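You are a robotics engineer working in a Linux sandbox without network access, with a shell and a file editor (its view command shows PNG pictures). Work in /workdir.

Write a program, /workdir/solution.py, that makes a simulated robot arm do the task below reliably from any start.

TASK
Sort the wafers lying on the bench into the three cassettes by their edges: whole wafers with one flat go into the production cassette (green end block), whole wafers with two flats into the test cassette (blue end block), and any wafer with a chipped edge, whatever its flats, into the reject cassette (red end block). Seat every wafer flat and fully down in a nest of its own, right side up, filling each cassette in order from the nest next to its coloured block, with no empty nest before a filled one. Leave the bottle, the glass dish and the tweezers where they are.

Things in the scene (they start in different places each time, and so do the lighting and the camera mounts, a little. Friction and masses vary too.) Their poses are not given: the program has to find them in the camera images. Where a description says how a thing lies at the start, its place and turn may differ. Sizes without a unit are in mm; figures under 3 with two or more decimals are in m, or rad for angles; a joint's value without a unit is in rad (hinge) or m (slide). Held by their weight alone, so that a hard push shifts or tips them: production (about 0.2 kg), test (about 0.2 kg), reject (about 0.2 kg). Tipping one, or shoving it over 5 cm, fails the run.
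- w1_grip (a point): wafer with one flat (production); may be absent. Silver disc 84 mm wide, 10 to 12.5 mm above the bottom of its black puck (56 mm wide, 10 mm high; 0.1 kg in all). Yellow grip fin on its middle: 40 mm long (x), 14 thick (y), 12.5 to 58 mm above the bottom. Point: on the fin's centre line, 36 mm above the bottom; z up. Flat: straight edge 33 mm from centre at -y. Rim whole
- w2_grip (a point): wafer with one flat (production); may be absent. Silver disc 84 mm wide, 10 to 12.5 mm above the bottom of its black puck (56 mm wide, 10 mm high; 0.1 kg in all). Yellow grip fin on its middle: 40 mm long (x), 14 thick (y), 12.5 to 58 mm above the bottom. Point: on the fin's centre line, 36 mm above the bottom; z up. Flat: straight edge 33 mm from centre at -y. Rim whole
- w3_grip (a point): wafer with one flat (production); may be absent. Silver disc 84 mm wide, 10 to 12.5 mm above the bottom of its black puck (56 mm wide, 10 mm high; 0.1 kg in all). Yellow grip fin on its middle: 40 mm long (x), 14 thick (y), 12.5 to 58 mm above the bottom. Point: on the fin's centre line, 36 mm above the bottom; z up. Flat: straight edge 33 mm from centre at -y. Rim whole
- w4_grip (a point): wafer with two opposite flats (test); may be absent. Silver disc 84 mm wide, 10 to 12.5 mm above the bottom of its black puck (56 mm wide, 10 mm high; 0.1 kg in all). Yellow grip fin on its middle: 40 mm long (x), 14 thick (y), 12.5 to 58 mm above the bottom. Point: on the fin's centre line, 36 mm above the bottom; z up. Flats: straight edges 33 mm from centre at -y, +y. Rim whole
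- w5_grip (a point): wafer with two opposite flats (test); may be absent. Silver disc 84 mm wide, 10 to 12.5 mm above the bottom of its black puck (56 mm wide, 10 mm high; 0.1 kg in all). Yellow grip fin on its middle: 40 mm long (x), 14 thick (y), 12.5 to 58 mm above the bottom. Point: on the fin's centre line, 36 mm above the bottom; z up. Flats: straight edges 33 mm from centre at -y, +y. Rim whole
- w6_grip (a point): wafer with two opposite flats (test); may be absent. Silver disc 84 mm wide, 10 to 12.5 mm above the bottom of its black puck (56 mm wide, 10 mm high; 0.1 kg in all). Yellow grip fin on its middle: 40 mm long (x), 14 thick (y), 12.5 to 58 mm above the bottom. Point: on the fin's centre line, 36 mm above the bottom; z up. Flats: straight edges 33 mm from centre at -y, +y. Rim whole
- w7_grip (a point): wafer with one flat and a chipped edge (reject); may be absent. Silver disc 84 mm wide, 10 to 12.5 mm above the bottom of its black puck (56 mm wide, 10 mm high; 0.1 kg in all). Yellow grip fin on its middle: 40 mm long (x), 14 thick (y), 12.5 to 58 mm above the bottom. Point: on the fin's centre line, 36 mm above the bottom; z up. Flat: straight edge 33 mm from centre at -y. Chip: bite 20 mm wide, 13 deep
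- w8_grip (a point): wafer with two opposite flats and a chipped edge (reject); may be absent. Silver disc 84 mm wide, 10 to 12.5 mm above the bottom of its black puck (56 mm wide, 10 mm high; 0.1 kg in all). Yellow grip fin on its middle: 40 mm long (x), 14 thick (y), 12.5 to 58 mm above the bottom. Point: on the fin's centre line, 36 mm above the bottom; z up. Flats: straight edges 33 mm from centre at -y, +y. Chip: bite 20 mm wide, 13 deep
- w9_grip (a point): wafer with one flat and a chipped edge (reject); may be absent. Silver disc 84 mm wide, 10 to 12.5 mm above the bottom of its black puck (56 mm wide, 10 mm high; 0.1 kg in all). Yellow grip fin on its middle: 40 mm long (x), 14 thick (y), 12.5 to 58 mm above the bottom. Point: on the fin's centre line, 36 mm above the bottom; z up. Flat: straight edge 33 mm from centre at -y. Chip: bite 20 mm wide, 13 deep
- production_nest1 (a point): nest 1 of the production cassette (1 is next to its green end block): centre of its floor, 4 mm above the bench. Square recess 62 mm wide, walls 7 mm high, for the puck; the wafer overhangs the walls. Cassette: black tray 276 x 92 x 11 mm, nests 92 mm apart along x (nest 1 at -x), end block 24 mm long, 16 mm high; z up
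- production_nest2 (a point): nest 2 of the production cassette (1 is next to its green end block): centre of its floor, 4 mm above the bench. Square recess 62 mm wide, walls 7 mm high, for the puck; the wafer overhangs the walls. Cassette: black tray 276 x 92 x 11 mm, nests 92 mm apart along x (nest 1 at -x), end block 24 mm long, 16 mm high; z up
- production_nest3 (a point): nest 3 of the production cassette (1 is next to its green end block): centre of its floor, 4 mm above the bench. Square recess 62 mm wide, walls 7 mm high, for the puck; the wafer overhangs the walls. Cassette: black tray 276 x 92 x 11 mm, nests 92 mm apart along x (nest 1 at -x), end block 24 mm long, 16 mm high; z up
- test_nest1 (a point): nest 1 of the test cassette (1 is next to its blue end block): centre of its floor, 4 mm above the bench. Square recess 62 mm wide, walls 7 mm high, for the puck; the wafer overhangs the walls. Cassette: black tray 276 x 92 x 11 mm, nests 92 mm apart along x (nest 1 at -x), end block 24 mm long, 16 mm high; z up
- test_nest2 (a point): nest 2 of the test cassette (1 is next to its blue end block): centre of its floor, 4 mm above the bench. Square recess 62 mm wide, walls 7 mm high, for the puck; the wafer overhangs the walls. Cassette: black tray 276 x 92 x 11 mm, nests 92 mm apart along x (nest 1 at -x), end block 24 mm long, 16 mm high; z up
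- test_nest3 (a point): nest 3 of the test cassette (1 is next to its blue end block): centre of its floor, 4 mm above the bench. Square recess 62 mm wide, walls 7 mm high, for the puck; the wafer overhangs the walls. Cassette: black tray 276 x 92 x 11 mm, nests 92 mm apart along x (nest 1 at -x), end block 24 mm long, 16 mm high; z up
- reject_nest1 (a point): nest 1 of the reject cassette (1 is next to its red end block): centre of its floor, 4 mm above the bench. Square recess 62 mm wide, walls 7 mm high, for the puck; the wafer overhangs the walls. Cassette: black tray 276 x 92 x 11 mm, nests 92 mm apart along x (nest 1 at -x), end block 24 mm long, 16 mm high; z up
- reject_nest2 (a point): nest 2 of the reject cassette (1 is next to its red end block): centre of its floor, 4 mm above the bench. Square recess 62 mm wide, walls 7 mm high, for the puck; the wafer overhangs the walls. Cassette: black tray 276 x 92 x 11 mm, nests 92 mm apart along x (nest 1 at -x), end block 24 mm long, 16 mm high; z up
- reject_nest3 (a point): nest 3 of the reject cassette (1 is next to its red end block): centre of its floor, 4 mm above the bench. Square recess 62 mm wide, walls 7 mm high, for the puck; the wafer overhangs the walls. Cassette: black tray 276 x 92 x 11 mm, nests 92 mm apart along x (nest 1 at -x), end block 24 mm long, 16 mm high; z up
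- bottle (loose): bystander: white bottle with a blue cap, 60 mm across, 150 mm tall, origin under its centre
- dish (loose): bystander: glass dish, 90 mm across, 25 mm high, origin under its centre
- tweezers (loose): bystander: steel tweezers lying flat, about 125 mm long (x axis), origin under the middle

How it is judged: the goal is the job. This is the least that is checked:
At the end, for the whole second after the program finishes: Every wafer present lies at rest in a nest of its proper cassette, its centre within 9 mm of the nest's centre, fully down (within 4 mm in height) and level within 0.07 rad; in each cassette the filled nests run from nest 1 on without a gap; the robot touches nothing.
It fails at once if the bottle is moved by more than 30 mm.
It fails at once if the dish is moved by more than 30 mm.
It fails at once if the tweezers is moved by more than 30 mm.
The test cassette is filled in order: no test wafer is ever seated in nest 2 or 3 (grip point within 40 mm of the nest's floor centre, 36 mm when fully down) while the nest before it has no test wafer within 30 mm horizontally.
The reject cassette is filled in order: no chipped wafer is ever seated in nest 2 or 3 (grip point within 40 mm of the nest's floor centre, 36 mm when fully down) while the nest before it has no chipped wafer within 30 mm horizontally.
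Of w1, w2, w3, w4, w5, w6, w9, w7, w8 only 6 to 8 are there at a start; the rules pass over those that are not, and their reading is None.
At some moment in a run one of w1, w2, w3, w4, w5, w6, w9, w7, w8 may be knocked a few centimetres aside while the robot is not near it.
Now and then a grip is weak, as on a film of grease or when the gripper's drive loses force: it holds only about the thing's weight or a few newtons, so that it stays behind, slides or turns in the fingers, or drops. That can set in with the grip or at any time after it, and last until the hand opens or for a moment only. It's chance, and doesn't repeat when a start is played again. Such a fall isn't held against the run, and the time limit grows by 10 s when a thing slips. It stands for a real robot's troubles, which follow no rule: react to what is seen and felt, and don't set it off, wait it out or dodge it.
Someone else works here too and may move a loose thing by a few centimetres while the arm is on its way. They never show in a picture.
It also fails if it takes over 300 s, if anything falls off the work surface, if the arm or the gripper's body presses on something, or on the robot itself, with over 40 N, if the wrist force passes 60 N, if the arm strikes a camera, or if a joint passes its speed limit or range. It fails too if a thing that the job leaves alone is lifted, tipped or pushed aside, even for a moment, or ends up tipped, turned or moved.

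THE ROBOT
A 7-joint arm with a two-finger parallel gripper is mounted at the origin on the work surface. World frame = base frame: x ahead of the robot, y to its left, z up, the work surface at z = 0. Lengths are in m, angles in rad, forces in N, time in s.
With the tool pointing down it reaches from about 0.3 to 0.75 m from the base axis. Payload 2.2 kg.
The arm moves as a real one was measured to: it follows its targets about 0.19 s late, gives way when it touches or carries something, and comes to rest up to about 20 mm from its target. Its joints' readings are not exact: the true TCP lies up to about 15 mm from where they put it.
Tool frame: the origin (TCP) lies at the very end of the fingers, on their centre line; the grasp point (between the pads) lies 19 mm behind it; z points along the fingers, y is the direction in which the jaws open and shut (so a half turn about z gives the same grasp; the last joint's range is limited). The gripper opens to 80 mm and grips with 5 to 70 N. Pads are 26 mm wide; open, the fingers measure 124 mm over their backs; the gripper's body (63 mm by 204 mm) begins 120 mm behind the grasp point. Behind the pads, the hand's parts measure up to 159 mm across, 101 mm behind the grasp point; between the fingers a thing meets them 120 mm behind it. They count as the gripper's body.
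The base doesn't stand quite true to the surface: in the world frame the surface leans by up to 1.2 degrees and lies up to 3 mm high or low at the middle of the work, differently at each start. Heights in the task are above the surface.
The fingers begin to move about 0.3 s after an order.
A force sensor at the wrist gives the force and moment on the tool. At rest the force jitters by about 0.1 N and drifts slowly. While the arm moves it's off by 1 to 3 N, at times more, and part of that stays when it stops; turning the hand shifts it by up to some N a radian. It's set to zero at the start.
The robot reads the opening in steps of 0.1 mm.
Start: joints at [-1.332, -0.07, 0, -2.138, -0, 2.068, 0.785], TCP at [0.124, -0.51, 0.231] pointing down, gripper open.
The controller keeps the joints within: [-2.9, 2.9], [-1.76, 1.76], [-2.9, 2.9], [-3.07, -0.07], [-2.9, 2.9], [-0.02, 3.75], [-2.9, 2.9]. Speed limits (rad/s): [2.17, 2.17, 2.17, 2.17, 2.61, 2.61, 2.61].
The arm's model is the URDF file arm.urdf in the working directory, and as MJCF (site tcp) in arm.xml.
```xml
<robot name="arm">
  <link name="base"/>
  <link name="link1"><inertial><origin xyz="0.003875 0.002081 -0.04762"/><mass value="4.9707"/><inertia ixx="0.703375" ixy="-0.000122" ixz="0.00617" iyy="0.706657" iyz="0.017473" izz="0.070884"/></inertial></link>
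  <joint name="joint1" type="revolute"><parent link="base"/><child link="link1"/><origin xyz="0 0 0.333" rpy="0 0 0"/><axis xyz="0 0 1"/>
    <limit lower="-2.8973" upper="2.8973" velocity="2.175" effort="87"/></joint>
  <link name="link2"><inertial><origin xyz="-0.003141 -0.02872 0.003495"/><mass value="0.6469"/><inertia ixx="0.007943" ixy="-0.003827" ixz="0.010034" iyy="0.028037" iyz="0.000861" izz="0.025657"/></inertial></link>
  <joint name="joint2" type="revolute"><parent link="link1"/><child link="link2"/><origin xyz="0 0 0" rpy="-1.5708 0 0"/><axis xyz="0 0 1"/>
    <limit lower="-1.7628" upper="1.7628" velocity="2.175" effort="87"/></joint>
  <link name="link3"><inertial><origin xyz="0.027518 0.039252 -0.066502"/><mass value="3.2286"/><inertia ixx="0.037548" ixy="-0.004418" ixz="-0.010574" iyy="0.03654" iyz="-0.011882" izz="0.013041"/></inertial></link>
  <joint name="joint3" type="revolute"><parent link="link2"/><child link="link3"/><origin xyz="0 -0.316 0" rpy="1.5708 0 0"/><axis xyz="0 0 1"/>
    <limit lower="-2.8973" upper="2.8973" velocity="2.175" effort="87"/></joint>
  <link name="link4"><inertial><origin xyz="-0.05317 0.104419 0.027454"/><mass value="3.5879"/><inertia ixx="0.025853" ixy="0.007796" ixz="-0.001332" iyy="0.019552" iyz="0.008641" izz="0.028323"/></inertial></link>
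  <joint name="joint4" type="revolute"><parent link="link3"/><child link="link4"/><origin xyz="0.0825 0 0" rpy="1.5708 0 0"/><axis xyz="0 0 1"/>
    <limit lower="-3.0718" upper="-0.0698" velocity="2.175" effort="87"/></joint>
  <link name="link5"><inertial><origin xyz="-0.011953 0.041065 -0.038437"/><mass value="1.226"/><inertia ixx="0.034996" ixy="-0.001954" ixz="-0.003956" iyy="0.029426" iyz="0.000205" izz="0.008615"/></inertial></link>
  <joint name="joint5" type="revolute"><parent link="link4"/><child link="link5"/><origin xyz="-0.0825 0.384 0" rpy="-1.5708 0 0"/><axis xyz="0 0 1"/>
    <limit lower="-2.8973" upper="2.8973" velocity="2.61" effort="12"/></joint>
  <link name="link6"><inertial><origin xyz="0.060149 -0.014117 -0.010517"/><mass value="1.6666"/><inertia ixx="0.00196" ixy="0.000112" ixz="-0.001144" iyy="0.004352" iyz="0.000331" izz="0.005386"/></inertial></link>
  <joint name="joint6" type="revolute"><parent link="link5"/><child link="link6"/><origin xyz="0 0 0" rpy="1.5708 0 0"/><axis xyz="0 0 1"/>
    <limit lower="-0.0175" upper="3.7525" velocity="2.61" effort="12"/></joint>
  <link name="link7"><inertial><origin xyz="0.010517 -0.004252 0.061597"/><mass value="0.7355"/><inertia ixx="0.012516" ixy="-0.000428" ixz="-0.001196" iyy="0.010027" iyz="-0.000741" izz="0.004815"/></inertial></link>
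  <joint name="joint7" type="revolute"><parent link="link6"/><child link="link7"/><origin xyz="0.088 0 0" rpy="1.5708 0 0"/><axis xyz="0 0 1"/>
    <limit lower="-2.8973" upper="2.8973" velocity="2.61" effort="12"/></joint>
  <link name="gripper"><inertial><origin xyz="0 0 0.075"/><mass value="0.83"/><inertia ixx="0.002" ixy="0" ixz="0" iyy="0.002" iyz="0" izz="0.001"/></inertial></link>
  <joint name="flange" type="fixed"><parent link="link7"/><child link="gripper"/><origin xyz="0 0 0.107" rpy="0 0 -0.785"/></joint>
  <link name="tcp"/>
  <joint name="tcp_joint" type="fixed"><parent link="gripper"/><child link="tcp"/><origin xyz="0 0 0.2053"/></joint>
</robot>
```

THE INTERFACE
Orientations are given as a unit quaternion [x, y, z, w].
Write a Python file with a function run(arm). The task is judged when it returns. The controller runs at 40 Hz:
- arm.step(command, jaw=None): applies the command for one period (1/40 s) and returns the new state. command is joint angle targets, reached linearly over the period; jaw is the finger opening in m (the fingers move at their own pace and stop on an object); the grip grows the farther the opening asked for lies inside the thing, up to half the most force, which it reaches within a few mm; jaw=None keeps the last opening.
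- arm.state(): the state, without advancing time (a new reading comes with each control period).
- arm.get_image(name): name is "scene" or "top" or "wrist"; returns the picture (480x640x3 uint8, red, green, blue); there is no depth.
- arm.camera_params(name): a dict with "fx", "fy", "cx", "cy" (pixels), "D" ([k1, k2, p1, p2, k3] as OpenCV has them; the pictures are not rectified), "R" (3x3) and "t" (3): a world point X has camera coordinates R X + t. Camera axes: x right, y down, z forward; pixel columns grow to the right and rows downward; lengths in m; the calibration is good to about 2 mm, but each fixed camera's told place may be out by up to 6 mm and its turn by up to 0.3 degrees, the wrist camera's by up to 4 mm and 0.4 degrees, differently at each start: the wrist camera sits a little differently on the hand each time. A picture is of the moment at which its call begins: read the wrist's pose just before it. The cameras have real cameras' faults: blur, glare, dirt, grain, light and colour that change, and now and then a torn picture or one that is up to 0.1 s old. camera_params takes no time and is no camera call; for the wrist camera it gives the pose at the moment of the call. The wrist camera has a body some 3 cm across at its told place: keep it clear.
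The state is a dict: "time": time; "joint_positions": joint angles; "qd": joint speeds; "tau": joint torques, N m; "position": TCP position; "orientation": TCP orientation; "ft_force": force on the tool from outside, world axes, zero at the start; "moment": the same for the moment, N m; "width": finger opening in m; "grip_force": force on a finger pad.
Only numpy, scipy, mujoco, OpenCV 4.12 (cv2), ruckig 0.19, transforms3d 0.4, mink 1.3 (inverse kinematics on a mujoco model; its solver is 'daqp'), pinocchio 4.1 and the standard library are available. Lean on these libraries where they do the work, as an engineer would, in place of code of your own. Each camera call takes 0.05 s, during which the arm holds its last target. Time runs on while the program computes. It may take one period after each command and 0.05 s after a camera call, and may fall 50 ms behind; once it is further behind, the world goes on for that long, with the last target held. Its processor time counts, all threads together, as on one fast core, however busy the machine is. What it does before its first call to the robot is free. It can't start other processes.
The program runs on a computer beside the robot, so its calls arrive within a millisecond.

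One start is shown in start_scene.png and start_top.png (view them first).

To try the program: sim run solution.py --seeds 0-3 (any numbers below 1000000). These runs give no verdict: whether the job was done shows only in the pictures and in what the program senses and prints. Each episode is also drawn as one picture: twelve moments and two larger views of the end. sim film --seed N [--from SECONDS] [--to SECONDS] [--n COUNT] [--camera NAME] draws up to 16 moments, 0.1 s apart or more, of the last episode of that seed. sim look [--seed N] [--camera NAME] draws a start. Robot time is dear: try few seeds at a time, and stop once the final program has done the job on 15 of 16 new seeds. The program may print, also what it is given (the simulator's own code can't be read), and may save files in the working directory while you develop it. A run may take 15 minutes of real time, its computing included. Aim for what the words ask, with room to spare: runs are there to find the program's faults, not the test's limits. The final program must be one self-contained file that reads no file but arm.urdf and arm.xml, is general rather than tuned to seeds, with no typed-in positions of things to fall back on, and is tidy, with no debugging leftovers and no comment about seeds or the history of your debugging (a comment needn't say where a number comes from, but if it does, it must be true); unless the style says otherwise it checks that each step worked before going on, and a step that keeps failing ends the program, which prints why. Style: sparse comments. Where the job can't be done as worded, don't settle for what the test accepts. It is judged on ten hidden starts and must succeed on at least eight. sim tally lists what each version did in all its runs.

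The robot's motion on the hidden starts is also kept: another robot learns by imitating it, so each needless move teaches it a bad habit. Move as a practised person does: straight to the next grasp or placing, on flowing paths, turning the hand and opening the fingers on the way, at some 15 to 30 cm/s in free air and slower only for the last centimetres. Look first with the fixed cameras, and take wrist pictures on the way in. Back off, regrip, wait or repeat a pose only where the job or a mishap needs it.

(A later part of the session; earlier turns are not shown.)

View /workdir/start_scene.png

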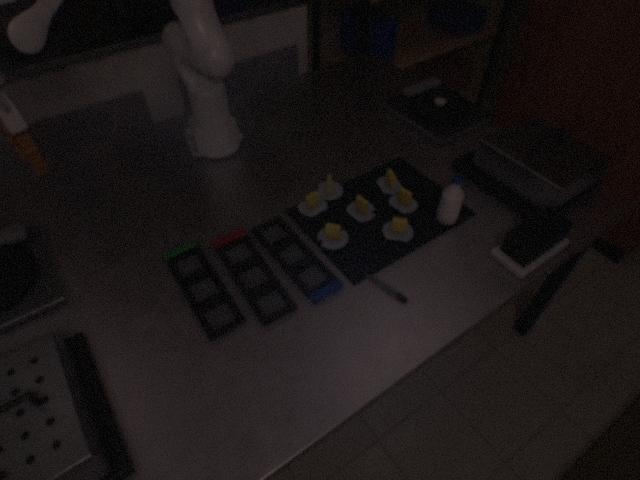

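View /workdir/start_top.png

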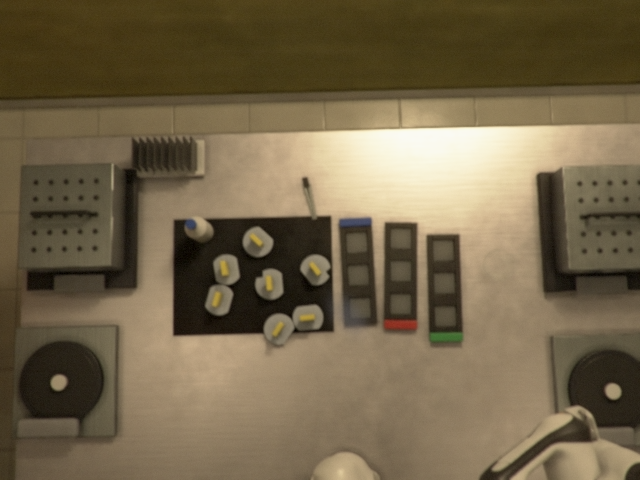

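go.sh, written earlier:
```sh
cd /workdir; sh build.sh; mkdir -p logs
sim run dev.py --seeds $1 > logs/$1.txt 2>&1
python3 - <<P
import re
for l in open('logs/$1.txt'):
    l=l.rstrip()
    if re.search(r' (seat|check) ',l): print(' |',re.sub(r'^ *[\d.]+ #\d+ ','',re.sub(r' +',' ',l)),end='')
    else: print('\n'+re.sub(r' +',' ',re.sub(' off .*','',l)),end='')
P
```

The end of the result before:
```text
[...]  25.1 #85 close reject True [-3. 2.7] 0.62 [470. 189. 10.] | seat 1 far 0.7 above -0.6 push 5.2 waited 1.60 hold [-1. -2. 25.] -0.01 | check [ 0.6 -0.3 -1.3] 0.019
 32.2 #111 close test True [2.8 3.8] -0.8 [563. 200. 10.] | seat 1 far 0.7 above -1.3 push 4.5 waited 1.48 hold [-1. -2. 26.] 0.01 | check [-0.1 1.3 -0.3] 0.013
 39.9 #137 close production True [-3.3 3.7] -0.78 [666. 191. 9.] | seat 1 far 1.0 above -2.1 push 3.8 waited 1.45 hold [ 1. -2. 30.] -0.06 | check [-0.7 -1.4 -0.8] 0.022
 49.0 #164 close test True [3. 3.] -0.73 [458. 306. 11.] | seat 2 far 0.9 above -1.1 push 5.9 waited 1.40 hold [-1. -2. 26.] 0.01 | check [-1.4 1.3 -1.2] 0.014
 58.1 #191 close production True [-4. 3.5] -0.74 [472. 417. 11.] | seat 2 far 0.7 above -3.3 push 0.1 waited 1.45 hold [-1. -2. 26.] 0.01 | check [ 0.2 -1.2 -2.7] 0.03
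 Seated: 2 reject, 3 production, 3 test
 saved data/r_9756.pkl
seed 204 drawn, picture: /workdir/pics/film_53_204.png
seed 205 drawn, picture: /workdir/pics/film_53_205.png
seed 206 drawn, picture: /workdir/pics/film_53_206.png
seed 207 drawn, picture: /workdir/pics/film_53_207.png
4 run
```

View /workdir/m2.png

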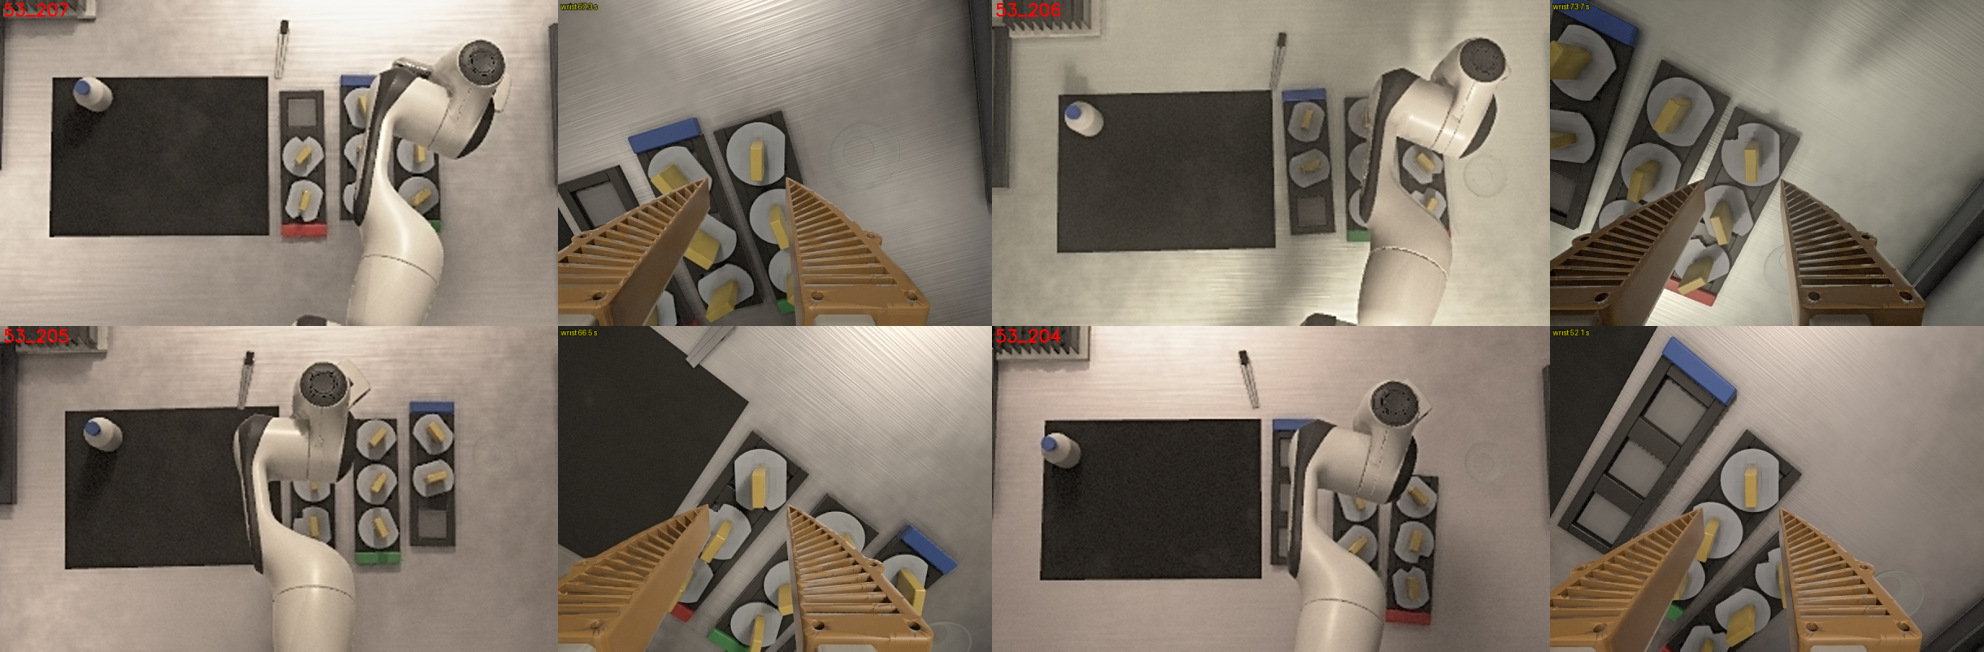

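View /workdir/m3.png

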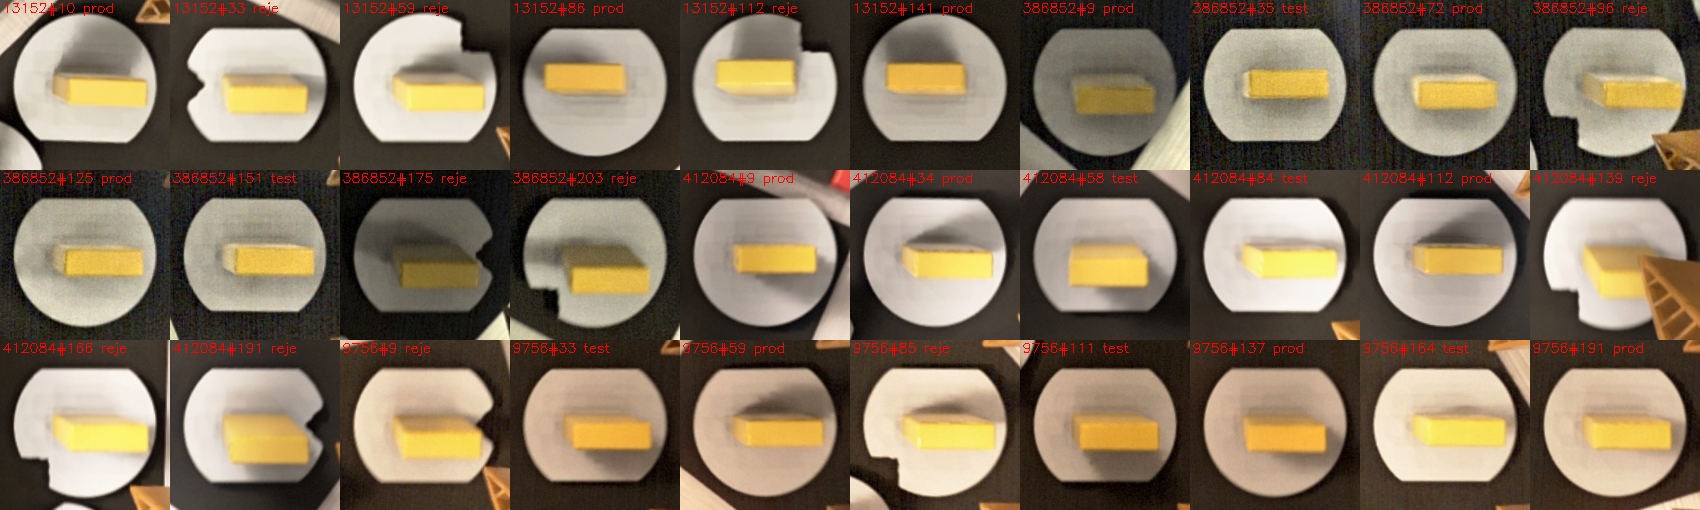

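```bash
cd /workdir && python3 show.py 386852 50:74 | cut -c1-130; python3 show.py 386852 52 53 54 56 58 61
```

View /workdir/m.png

```text
51 15.80 W rel [   2. -134.  110.] [662.57  94.78  -2.67] [0.08 0.03] -140.7 met 0.34 [0. 0.] -1.00 False
52 16.00 W rel [ -2. -92. 117.] [662.75  91.53   1.31] [-0.05 -0.01] -142.4 met 0.43 [0. 0.] -1.00 False
53 16.20 W rel [-23. -46. 117.] [675.92  97.41  -0.46] [-0.18 -0.14] 141.7 met 0.40 [0. 0.] -1.00 False
54 16.40 W rel [-31.  -6. 114.] [677.47  97.12   1.52] [-0.01 -0.06] 147.6 met 0.32 [0. 0.] -1.00 False
55 16.60 W rel [-22.  -9. 119.] [661.48 116.83  -2.18] [-0.   -0.05] 115.4 met 0.28 [0. 0.] -1.00 False
56 16.80 W rel [-17. -10. 117.] [655.07 119.32   0.13] [-0.04  0.06] 114.3 met 0.35 [0. 0.] -1.00 False
57 17.00 W rel [-24.  -9. 117.] [661.78 118.16  -0.23] [-0.06 -0.03] 116.5 met 0.28 [0. 0.] -1.00 False
58 17.20 W rel [-18. -11. 123.] [656.4  119.42  -6.23] [-0.13  0.14] -134.1 met 0.44 [0. 0.] -1.00 False
59 17.40 W rel [-23.  -9. 120.] [661.27 117.91  -3.2 ] [-0.03 -0.01] 97.9 met 0.27 [0. 0.] -1.00 False
60 17.60 W rel [-17. -10. 121.] [655.58 119.32  -4.03] [-0.06  0.01] 102.5 met 0.41 [0. 0.] -1.00 False
61 17.80 W rel [-19. -10. 125.] [657.04 119.16  -8.26] [ 0.15 -0.14] -115.5 met 0.41 [0. 0.] -1.00 False
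62 18.00 W rel [-16. -11. 118.] [654.53 119.76  -0.95] [0.03 0.1 ] -99.8 met 0.44 [0. 0.] -1.00 False
66 21.77 W rel [-145. -103.  152.] [670.75  88.     0.02] [-0.42  0.89] -171.7 met 0.98 [-0.4   0.28] -0.43 False
67 21.98 W rel [-110.  -62.  136.] [671.25  87.81   5.39] [-1.17 -0.07] -171.6 met 0.94 [-0.84  0.62] -0.46 False
68 22.18 W rel [-74. -33. 126.] [671.49  88.29   4.67] [-1.14 -0.02] -171.5 met 0.98 [-1.35  1.  ] -0.63 True
69 22.38 W rel [-40. -16. 120.] [671.48  88.34   4.24] [-1.14  0.02] -171.5 met 0.99 [-1.9   1.36] -0.71 True
70 22.57 W rel [-11.  -7. 113.] [671.29  88.4    3.63] [-1.17  0.06] -171.4 met 0.98 [-2.52  1.85] -0.75 True
71 22.77 W rel [-1. -0. 87.] [671.19  88.61   3.26] [-1.12  0.09] -171.4 met 0.98 [-3.41  2.47] -0.76 True
72 22.98 W rel [-0. -0. 60.] [671.    88.96   3.09] [-1.07  0.12] -171.4 met 0.98 [-4.3   3.15] -0.76 True
```

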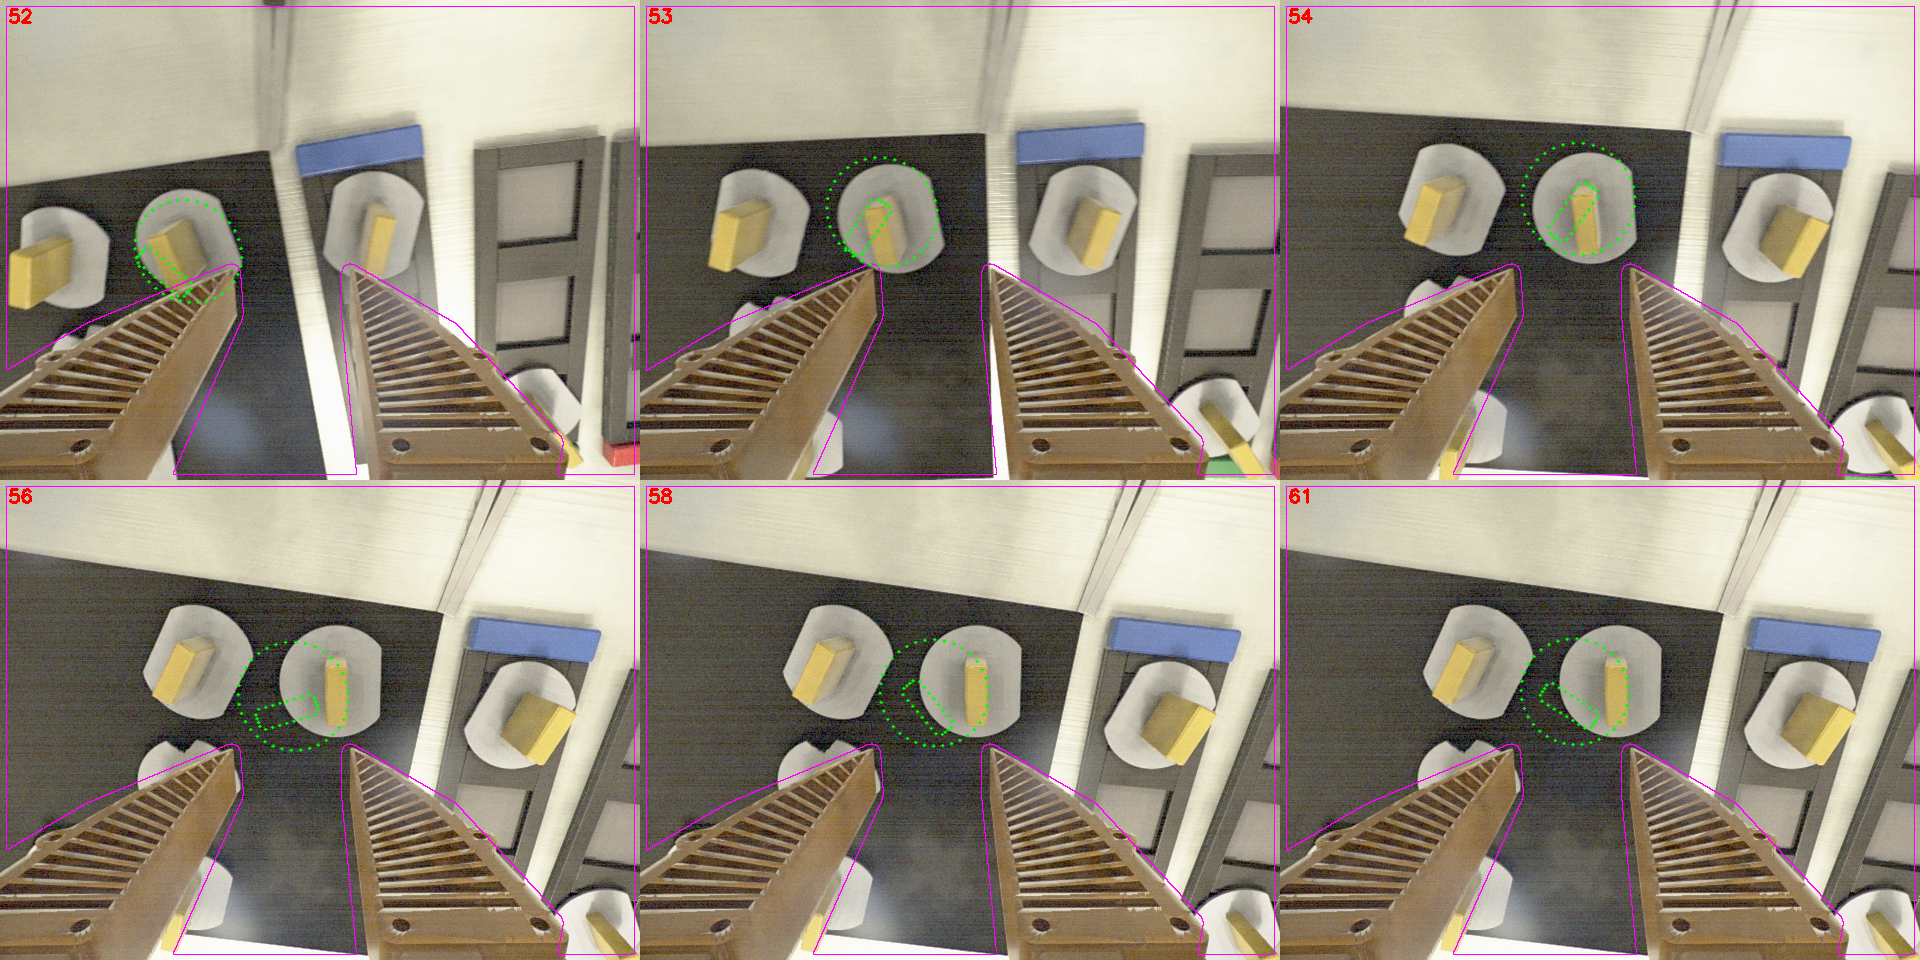

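```bash
cd /workdir && cp -r src src_v53; grep -o "off .*" logs/204-207.txt | tr -d '\n' | sed 's/  */ /g'; echo; cat > t10.py <<'E'
from lib import *
from multiprocessing import Pool
FILES=sorted(glob.glob('data/r_*.pkl'))+['data/old/r_%s.pkl'%k for k in open('good.txt').read().split()]
def variant(view,z,mode):
    rgb = view.rgb[::2, ::2] if mode==0 else cv2.pyrDown(view.rgb)
    if mode==2: rgb=cv2.GaussianBlur(rgb,(0,0),1)
    yellow = yellowness(rgb)
    if mode==3: yellow=np.maximum(yellow,np.median(yellow))
    yellow[view.hidden[::2, ::2] > 0] = np.median(yellow)
    return [f.xy for f in blobs(view, rgb, yellow, 45, 0.14, z + 0.045, 2) if 0.02 < f.length < 0.1 and 0.007 < f.width < 0.06]
def work(fn):
    d=pickle.load(open(fn,'rb'));fr=[];R=[]
    for t,n,a in d['extra']:
        if a[0]=='W' and n<len(d['pics']): fr.append(n);p=a[2][0]
        if a[0]=='close':
            for n in fr:
                v=mkview(d['pics'][n])
                if apart(v.tcp,p)<.1 and v.tcp[2]>.09: R.append([min([apart(x,p) for x in variant(v,p[2],m)],default=1)<.013 for m in range(4)])
            fr=[]
    return np.mean(R,0)
for f,r in zip(FILES,Pool(4).map(work,FILES)): print(f,r)
E
OMP_NUM_THREADS=1 OPENBLAS_NUM_THREADS=1 python3 t10.py
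```

```text
off [2. 6. 5.]off [1. 3. 7.]off [1. 6. 8.]off [1. 2. 9.]off [3. 4. 9.]off [ 2. 3. 10.]off [ 5. -24. 7.]off [ 5. -24. 7.]off [ 5. -24. 9.]off [ 5. -24. 9.]off [ 5. -24. 6.]off [ 5. -24. 9.]off [ 5. -24. 7.]off [ 5. -24. 7.]off [ 2. 20. 0.]off [ 2. 20. 2.]off [ 2. 20. 2.]off [ 2. 20. 2.]off [ 2. 20. -1.]off [ 2. 20. 4.]off [ 2. 20. -2.]off [ 2. 20. -1.]off [16. 0. 10.]off [15. 1. 11.]off [16. -4. 10.]off [17. -0. 10.]off [15. 3. 10.]off [15. 0. 9.]off [16. 2. 11.]off [17. 4. 11.]
data/r_13152.pkl [1. 1. 1. 1.]
data/r_386852.pkl [0.27 0.44 1.   1.  ]
data/r_412084.pkl [1. 1. 1. 1.]
data/r_9756.pkl [0.89 0.89 0.89 0.89]
data/old/r_100403.pkl [0.97 0.97 0.97 0.97]
data/old/r_116192.pkl [0.84 0.84 0.84 0.84]
data/old/r_153982.pkl [0.9 0.9 0.9 0.9]
data/old/r_302361.pkl [1. 1. 1. 1.]
data/old/r_315539.pkl [1. 1. 1. 1.]
data/old/r_86668.pkl [1. 1. 1. 1.]
data/old/r_45305.pkl [1. 1. 1. 1.]
data/old/r_230994.pkl [0.97 0.97 0.97 0.97]
data/old/r_194054.pkl [0.97 0.97 0.97 0.97]
data/old/r_269272.pkl [1. 1. 1. 1.]
data/old/r_30922.pkl [1. 1. 1. 1.]
data/old/r_322768.pkl [0.98 0.98 0.98 0.98]
data/old/r_369128.pkl [1.   1.   1.   0.97]
data/old/r_46659.pkl [0.97 0.97 0.97 0.97]
data/old/r_208081.pkl [0.89 0.89 0.89 0.89]
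data/old/r_332785.pkl [0.97 0.97 0.97 0.97]
data/old/r_50874.pkl [0.94 0.94 0.94 0.94]
data/old/r_1006.pkl [0.85 0.88 0.88 0.88]
data/old/r_135890.pkl [0.94 0.94 0.94 0.94]
data/old/r_342106.pkl [0.96 0.96 0.96 0.96]
data/old/r_87507.pkl [0.89 0.89 0.89 0.89]
```

```bash
cd /workdir && diff -rq src src_v53; cat > e9.py <<'E'
from ed import *
edit('e_vision.py',('    rgb = view.rgb[::2, ::2]\n','    rgb = cv2.GaussianBlur(cv2.pyrDown(view.rgb), (0, 0), 1)\n'))
edit('f_job.py',
('''to where the hand finds it
''','''to where the hand finds it
        self.offsets = [self.offset]
'''),
('''        change = wafer.pose.p - wafer.expected
        change[:2] *= np.hypot(*change[:2]) < (0.012 if self.offset.any() else 0.028)
''','''        """The median passes over wafers that were moved after the top camera saw them."""
        change = wafer.pose.p - wafer.expected
        self.offsets.append(self.offset + change)
        change[:2] = (np.median(self.offsets, axis=0) - self.offset)[:2]
'''))
E
python3 e9.py; ls data/r_* | sed 's/.*r_//;s/.pkl//' >> good.txt; mv data/r_*.pkl data/old/; sh go.sh 300-303; md5sum solution.py; grep -o "off .*" logs/300-303.txt | tr -d '\n' | sed 's/  */ /g'; python3 chipset.py && cp m2.png m3.png && python3 ends.py $(ls -t pics/film_*.png | head -4)
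```

View /workdir/m2.png

View /workdir/m3.png

```text

seed 300: ran (53.63 s, 0.51 s of it while the program computed)
 peaks (forces smoothed over 0.04 s; joint_speed as a share of its limit): {'wrist_N': 8.38, 'joint_speed': 0.66}; upsets: ['w1 was moved 15 mm at 3.4 s']
 printed:
 0.3 #2 survey 6 new 6 unmatched 0 vacated 0
 4.0 #8 close test True [3.2 2.7] -0.75 [549. 117. 7.] | seat 0 far 0.4 above -2.5 push -0.2 waited 1.62 hold [-0. 3. 27.] -0.01 | check [-0.7 0.6 -0.6] 0.018
 11.4 #34 close reject True [-3.4 3.7] 0.62 [697. 178. 10.] | seat 0 far 0.8 above -0.2 push 6.0 waited 1.48 hold [ 1. 3. 27.] -0.0 | check [ 1.5 -1.8 -1.5] 0.032
 20.2 #62 close production True [-3.6 3.5] -0.72 [489. 202. 5.] | seat 0 far 0.7 above -0.6 push 5.2 waited 1.47 hold [ 0. 3. 26.] 0.01 | check [ 1.9 -0.3 -1.2] 0.017
 26.9 #86 close production True [ 3.2 -3.9] -0.75 [649. 270. 9.] | seat 1 far 0.4 above 0.7 push 6.4 waited 1.40 hold [ 0. 3. 26.] 0.02 | check [1.4 0.1 0.3] 0.025
 34.1 #111 close production True [ 3. -4.1] -0.76 [568. 324. 7.]
 The wafer slipped out of the fingers.
 37.0 #124 close production True [ 4.9 -6. ] -0.82 [573. 325. 6.] | seat 2 far 0.5 above -3.0 push 0.4 waited 1.70 hold [ 0. 3. 25.] -0.0 | check [ 0.4 -0.8 -2.1] 0.019
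 45.3 #152 close test True [3.2 3.3] -0.76 [476. 322. 6.] | seat 1 far 0.6 above -0.4 push 5.5 waited 1.68 hold [-1. 3. 26.] 0.0 | check [-1.1 0.8 -0.3] 0.022
 Seated: 1 reject, 3 production, 2 test
 saved data/r_400641.pkl
seed 301: ran (58.83 s, 0.55 s of it while the program computed)
 peaks (forces smoothed over 0.04 s; joint_speed as a share of its limit): {'wrist_N': 7.58, 'joint_speed': 0.37}; upsets: ['production was moved 23 mm at 6.2 s']
 printed:
 0.3 #2 survey 7 new 7 unmatched 0 vacated 0
 3.9 #9 close reject True [-4. 3.9] 0.75 [563. 74. 5.] | seat 0 far 1.1 above -1.5 push 2.6 waited 1.38 hold [-0. -0. 27.] 0.01 | check [-0.1 -0.8 0.5] 0.029
 10.0 #31 close test True [2.8 3.7] -0.8 [660. 91. 4.] | seat 0 far 0.6 above -3.2 push 2.5 waited 1.50 hold [-1. -0. 26.] 0.01 | check [-0.6 0.4 -1.7] 0.017
 17.5 #57 close production True [-3.6 4.5] -0.82 [657. 189. 2.] | seat 0 far 0.4 above -3.3 push 0.4 waited 1.35 hold [-1. -1. 25.] 0.0 | check [-0.4 -0.9 -0.7] 0.017
 26.1 #84 close test True [2.8 4.5] -0.81 [459. 190. 5.] | seat 1 far 0.8 above -0.6 push 4.3 waited 1.38 hold [-1. -0. 26.] 0.01 | check [-0.5 1. -1.2] 0.012
 33.8 #110 close test True [3.7 4.3] -0.78 [572. 195. 5.] | seat 2 far 0.9 above -1.8 push 5.0 waited 1.47 hold [-1. -0. 26.] 0.01 | check [-1.2 0.9 -0.3] 0.005
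 41.8 #135 close reject True [2.7 3.8] 0.72 [567. 311. 7.] | seat 1 far 0.9 above 0.3 push 5.6 waited 1.38 hold [-1. -1. 27.] 0.01 | check [ 0.6 -1.1 -0.3] 0.021
 49.9 #161 close production True [-4.3 4.2] -0.77 [466. 404. 8.] | seat 1 far 0.8 above 0.5 push 5.0 waited 1.38 hold [-1. -0. 26.] 0.01 | check [ 0.4 -1.5 0.2] 0.013
 Seated: 2 reject, 2 production, 3 test
 saved data/r_111791.pkl
seed 302: ran (52.48 s, 0.53 s of it while the program computed)
 peaks (forces smoothed over 0.04 s; joint_speed as a share of its limit): {'wrist_N': 8.62, 'joint_speed': 0.69}; upsets: ['production was moved 35 mm at 5.6 s']
 printed:
 0.3 #2 survey 6 new 6 unmatched 0 vacated 0
 4.0 #9 close test True [2.9 2.9] -0.66 [426. 80. 2.] | seat 0 far 0.8 above -3.6 push -0.8 waited 1.35 hold [-0. 1. 26.] -0.02 | check [-0.5 1. -2.8] 0.017
 10.8 #35 close test True [3.6 3.8] -0.73 [596. 121. 5.] | seat 1 far 0.5 above -1.6 push 5.4 waited 1.50 hold [-1. 1. 29.] 0.02 | check [-1.6 1.1 0.7] 0.007
 17.9 #62 close reject True [ 5. -4.4] 0.74 [513. 170. 5.] | seat 0 far 0.4 above -3.9 push -0.5 waited 1.48 hold [ 0. 1. 27.] -0.02 | check unseen False True | check [-0.3 -2. -3.9] 0.013
 26.6 #89 close test True [3.6 3. ] -0.58 [408. 194. 2.] | seat 2 far 0.6 above -3.8 push -0.9 waited 1.43 hold [ 0. 1. 27.] -0.0 | check [ 0.5 0.6 -2.5] 0.087 | check [ 0.1 1.4 -3. ] 0.07
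 33.5 #114 close reject True [-3.1 3.6] 0.65 [694. 176. 9.] | seat 1 far 0.4 above -2.9 push 2.6 waited 1.62 hold [ 0. 1. 27.] 0.01 | check unseen False True | check [-0.3 -0.8 -1.6] 0.036
 43.6 #145 close production True [-5. 2.2] -0.51 [375. 397. 4.] | seat 0 far 0.5 above -1.1 push 5.4 waited 1.82 hold [-1. 1. 26.] -0.01 | check [ 0.5 -1.3 0. ] 0.023
 Seated: 2 reject, 1 production, 3 test
 saved data/r_175033.pkl
seed 303: ran (61.23 s, 0.53 s of it while the program computed)
 peaks (forces smoothed over 0.04 s; joint_speed as a share of its limit): {'wrist_N': 8.35, 'joint_speed': 0.71}; upsets: ['w9 knocked at 58.9 s']
 printed:
 0.3 #2 survey 7 new 7 unmatched 0 vacated 0
 3.9 #9 close reject True [-3.5 3.6] 0.81 [465. 88. 5.]
 The wafer slipped out of the fingers.
 6.9 #23 close reject True [-5.9 5. ] 0.81 [466. 85. 4.] | seat 0 far 0.8 above 0.5 push 5.8 waited 1.45 hold [-1. 3. 25.] -0.01 | check [ 1.3 -0.8 0.7] 0.034
 12.8 #47 close test True [4.5 4.5] -0.68 [572. 76. 6.] | seat 0 far 0.4 above -2.7 push 0.6 waited 1.42 hold [-0. 3. 27.] -0.0 | check [-0.6 1.3 -1.9] 0.032
 19.6 #71 close reject True [-4.3 3. ] 0.77 [668. 88. 4.] | seat 1 far 0.7 above -1.4 push 5.5 waited 1.40 hold [-0. 2. 30.] -0.03 | check [ 0.5 -0.7 -0.4] 0.014
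 26.2 #95 close test True [3.4 4.2] -0.76 [573. 194. 4.] | seat 1 far 1.0 above -1.7 push 4.5 waited 1.40 hold [-1. 3. 26.] -0.0 | check [-0.8 1.5 -1.1] 0.029
 34.0 #121 close production True [-4.5 3.4] -0.79 [659. 195. 6.] | seat 0 far 1.0 above 0.3 push 5.4 waited 1.38 hold [-1. 3. 26.] -0.01 | check [ 0.4 -1.6 0.3] 0.019
 42.8 #148 close production True [-3.5 2.8] -0.78 [457. 201. 3.] | seat 1 far 0.4 above -0.3 push 3.9 waited 1.57 hold [-1. 2. 26.] 0.01 | check [ 0.6 -1.3 -1. ] 0.012
 52.4 #178 close production True [-4.4 2.9] -0.8 [464. 301. 4.] | seat 2 far 0.5 above -1.0 push 3.3 waited 1.62 hold [-1. 2. 26.] 0.0 | check [ 0.6 -1.3 1.4] 0.012
 Seated: 2 reject, 3 production, 2 test
 saved data/r_51857.pkl
seed 300 drawn, picture: /workdir/pics/film_57_300.png
seed 301 drawn, picture: /workdir/pics/film_57_301.png
seed 302 drawn, picture: /workdir/pics/film_57_302.png
seed 303 drawn, picture: /workdir/pics/film_57_303.png
4 run0c84bbfc9ed476d1d952d41109ba7617  solution.py
off [ 5. -2. 7.]off [ 9. -4. 10.]off [11. -2. 5.]off [12. -1. 9.]off [12. -1. 7.]off [12. -1. 7.]off [12. -1. 6.]off [3. 4. 5.]off [6. 7. 4.]off [6. 7. 2.]off [6. 7. 5.]off [6. 8. 5.]off [7. 8. 7.]off [7. 9. 8.]off [-2. 2. 2.]off [0. 4. 5.]off [-0. 2. 5.]off [0. 1. 2.]off [1. 0. 9.]off [0. 1. 4.]off [ 2. -1. 5.]off [ 2. -1. 5.]off [ 5. -1. 6.]off [ 3. -2. 4.]off [ 5. -1. 4.]off [ 4. -2. 6.]off [ 3. -1. 3.]off [ 3. -1. 4.]
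```

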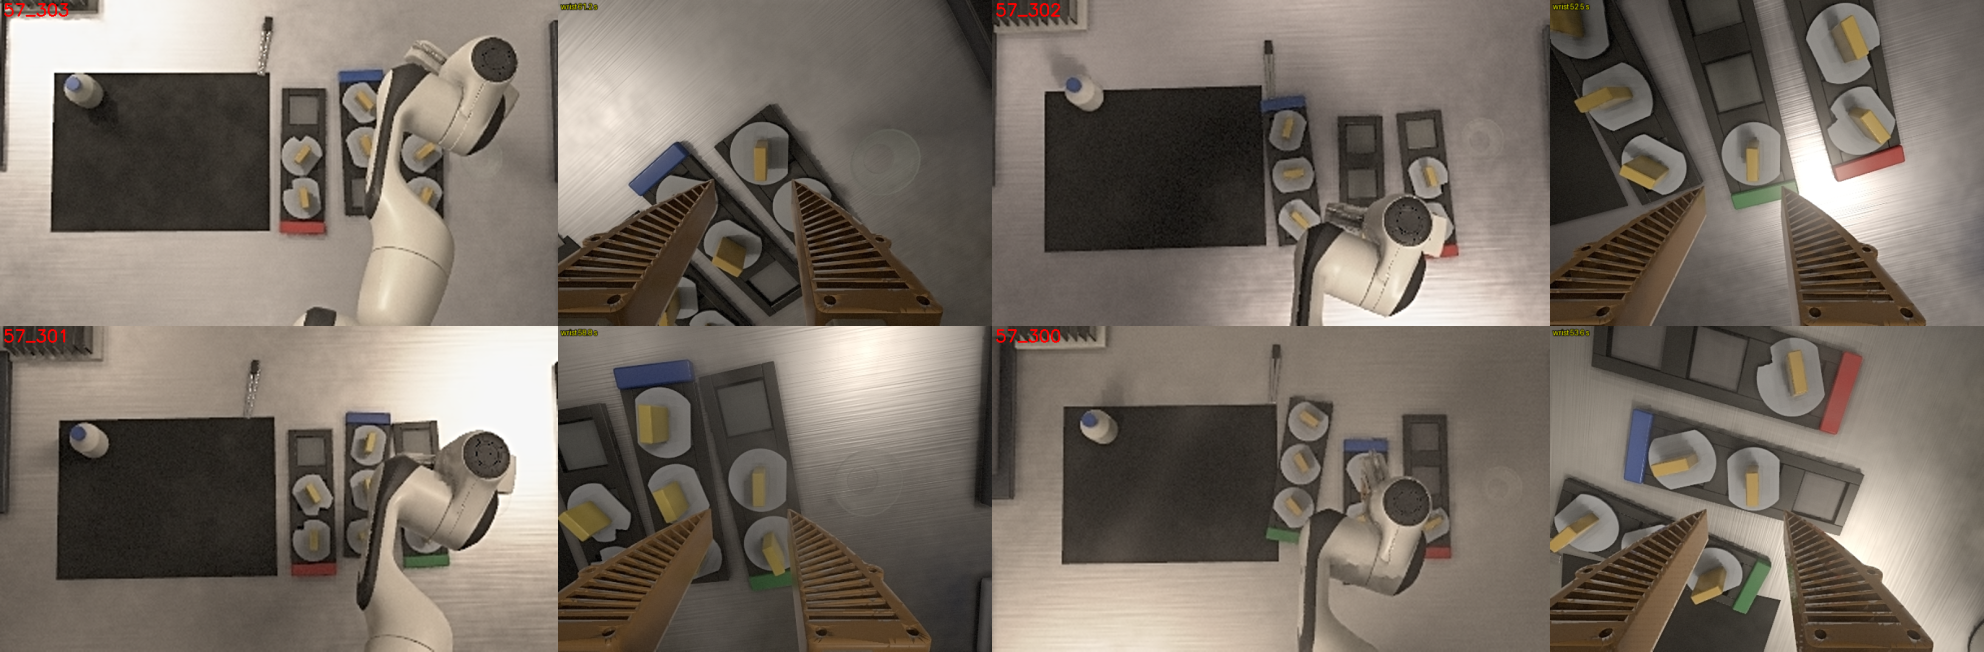

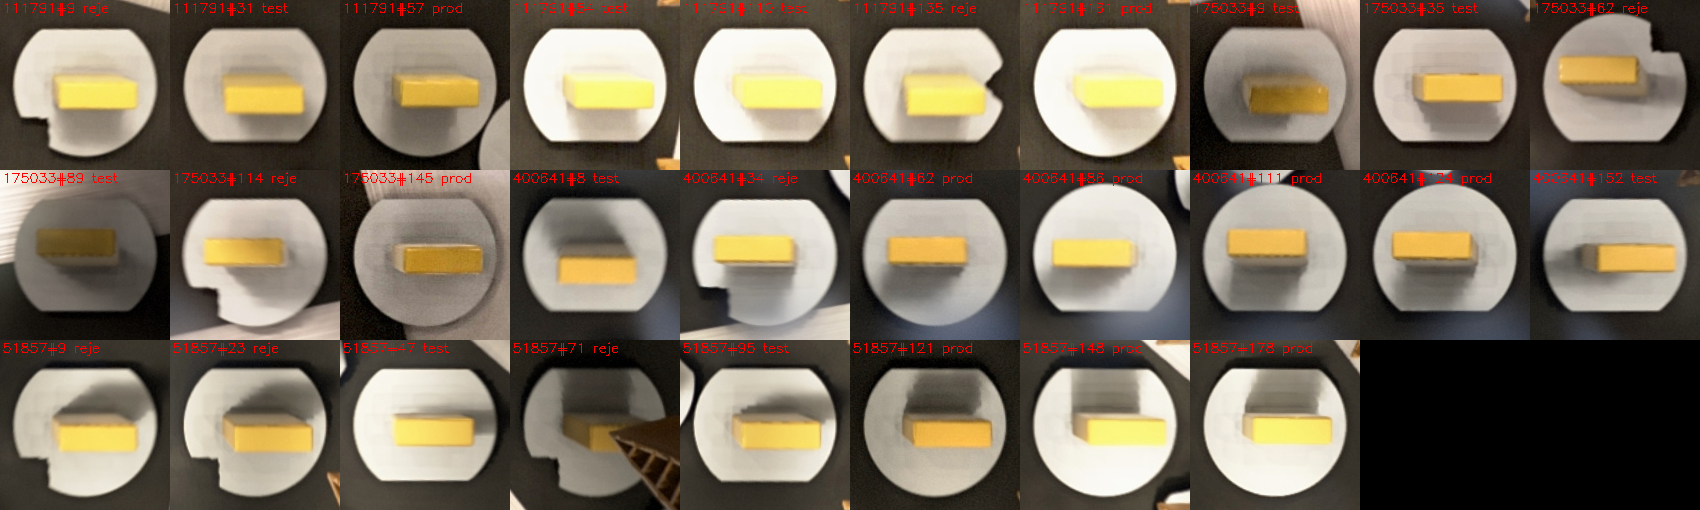

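```bash
cd /workdir && cat > t11.py <<'E'
from lib import *
T=[]
for fn,tk in (('r_51857',58.9),('old/r_386852',64.0),('old/r_9756',49.1),('old/r_412084',16.1),('old/r_13152',25.5),('old/r_332785',52.1),('old/r_369128',48.2),('old/r_46659',54.8),('old/r_1006',36),('old/r_342106',16.6)):
    d=pickle.load(open(f'data/{fn}.pkl','rb'));P=[p for p in d['pics'] if p[0]=='top'][1::3]
    rows=[]
    for p in [p for p in P if p[1]['time']<tk][-2:]+[p for p in P if p[1]['time']>tk+.3][:2]:
        v=mkview(p);rows.append((p[1]['time'],[f.xy for f in find_fins(v,balanced(v))]))
    A=sum([r[1] for r in rows if r[0]<tk],[]);B=[r for r in rows if r[0]>tk]
    print(fn,tk,[(round(t,1),[(int(x[1]*1e3),round(float(min(apart(x,a) for a in A)*1e3),1)) for x in b]) for t,b in B])
# tilt of the third test wafer of 302, from later wrist pictures
d=pickle.load(open('data/r_175033.pkl','rb'))
a=[a for t,n,a in d['extra'] if a[0]=='C' and a[4] and 89<n<110][-1];tray=Pose(*a[4][:2])
for n,p in enumerate(d['pics']):
    if n>100 and p[0]=='wrist':
        v=mkview(p);o=[]
        for i in (1,2):
            c=tray(Cassette.nest(i))
            if apart(v.tcp,c)<.16 and all(v.shows(c+x) for x in RIM.points[::6]):
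                w=Wafer(Pose(c,tray.R));w.upset=True;r=w.observe(v,[],.03) and w.observe(v,[],.03)
                if r: o.append((i,(r.p-c)*1e3,round(float(np.linalg.norm(np.cross(r.R[:,2],tray.R[:,2]))),3),round(float(w.dbg[1]),2)))
        if o: print(n,o)
E
python3 t11.py
```

```text
r_51857 58.9 [(59.2, [(-172, 1.0), (-175, 4.2), (-46, 10.1), (-294, 0.2), (-48, 2.9)])]
old/r_386852 64.0 [(64.7, [(-175, 0.1), (-47, 4.0), (-173, 0.3), (-283, 92.4), (-51, 8.2), (-172, 0.6), (-287, 0.2)]), (70.2, [(-48, 3.6), (-51, 7.9)])]
old/r_9756 49.1 [(53.6, [(-175, 3.6), (-286, 91.1), (-50, 0.1), (412, 0.6)]), (58.2, [(-175, 3.6), (-177, 7.8), (-286, 91.3), (-50, 0.3), (-286, 0.4), (-52, 0.1), (-175, 93.3)])]
old/r_412084 16.1 [(17.7, [(301, 0.3), (-174, 93.5), (-174, 6.5), (399, 0.3), (312, 0.1)]), (21.8, [(301, 0.1), (195, 0.3), (400, 0.1), (312, 0.2), (200, 0.2)])]
old/r_13152 25.5 [(27.1, [(-290, 90.7), (-176, 0.9), (-283, 0.3)]), (31.2, [(260, 54.9), (257, 0.8), (-291, 91.9), (-284, 1.2)])]
old/r_332785 52.1 [(55.1, [(47, 10.6), (49, 3.3), (55, 0.3), (-105, 0.5)]), (56.5, [(46, 10.4), (49, 3.1), (56, 0.6), (-105, 0.3)])]
old/r_369128 48.2 [(50.0, [(-299, 0.3), (-299, 0.4), (394, 0.3)]), (54.1, [(-167, 109.0), (-57, 1.8), (-299, 0.1), (-55, 2.4), (-299, 0.0), (-48, 6.1)])]
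old/r_46659 54.8 [(55.1, [(-62, 0.4), (-173, 7.3), (-59, 0.1), (-183, 90.9), (-56, 0.7), (-347, 0.1)]), (60.6, [(-62, 0.0), (-173, 6.9), (-59, 0.2), (-184, 90.9), (-56, 0.7)])]
old/r_1006 36 [(39.4, [(-282, 0.6), (395, 0.4), (307, 0.5)]), (43.3, [(-282, 1.5), (-52, 0.6), (-167, 90.2), (-55, 1.2), (-161, 13.6)])]
old/r_342106 16.6 [(18.2, [(503, 0.0), (-116, 134.3), (10, 9.6)]), (22.1, [(340, 0.2), (502, 0.2), (304, 0.5)])]
101 [(1, array([ 1.62, -1.52, -2.48]), 0.016, 0.99)]
102 [(1, array([ 1.5 , -1.07, -2.49]), 0.017, 0.99)]
106 [(1, array([ 1.49, -1.18, -2.47]), 0.017, 0.97)]
107 [(1, array([ 1.55, -1.41, -2.38]), 0.014, 0.99)]
124 [(1, array([ 0.78, -2.88, -3.73]), 0.01, 0.9)]
155 [(2, array([-1.06,  3.8 , -0.74]), 0.01, 0.94)]
156 [(2, array([-0.98,  2.77, -0.2 ]), 0.005, 0.84)]
157 [(2, array([-1.12,  1.56, -0.41]), 0.012, 0.82)]
158 [(2, array([-1.05,  0.95, -2.22]), 0.007, 0.96)]
159 [(2, array([-1.43,  0.95, -2.99]), 0.005, 0.98)]
160 [(2, array([-1.41,  1.16, -3.13]), 0.005, 0.98)]
161 [(2, array([-1.4 ,  1.65, -3.23]), 0.008, 0.96)]
```

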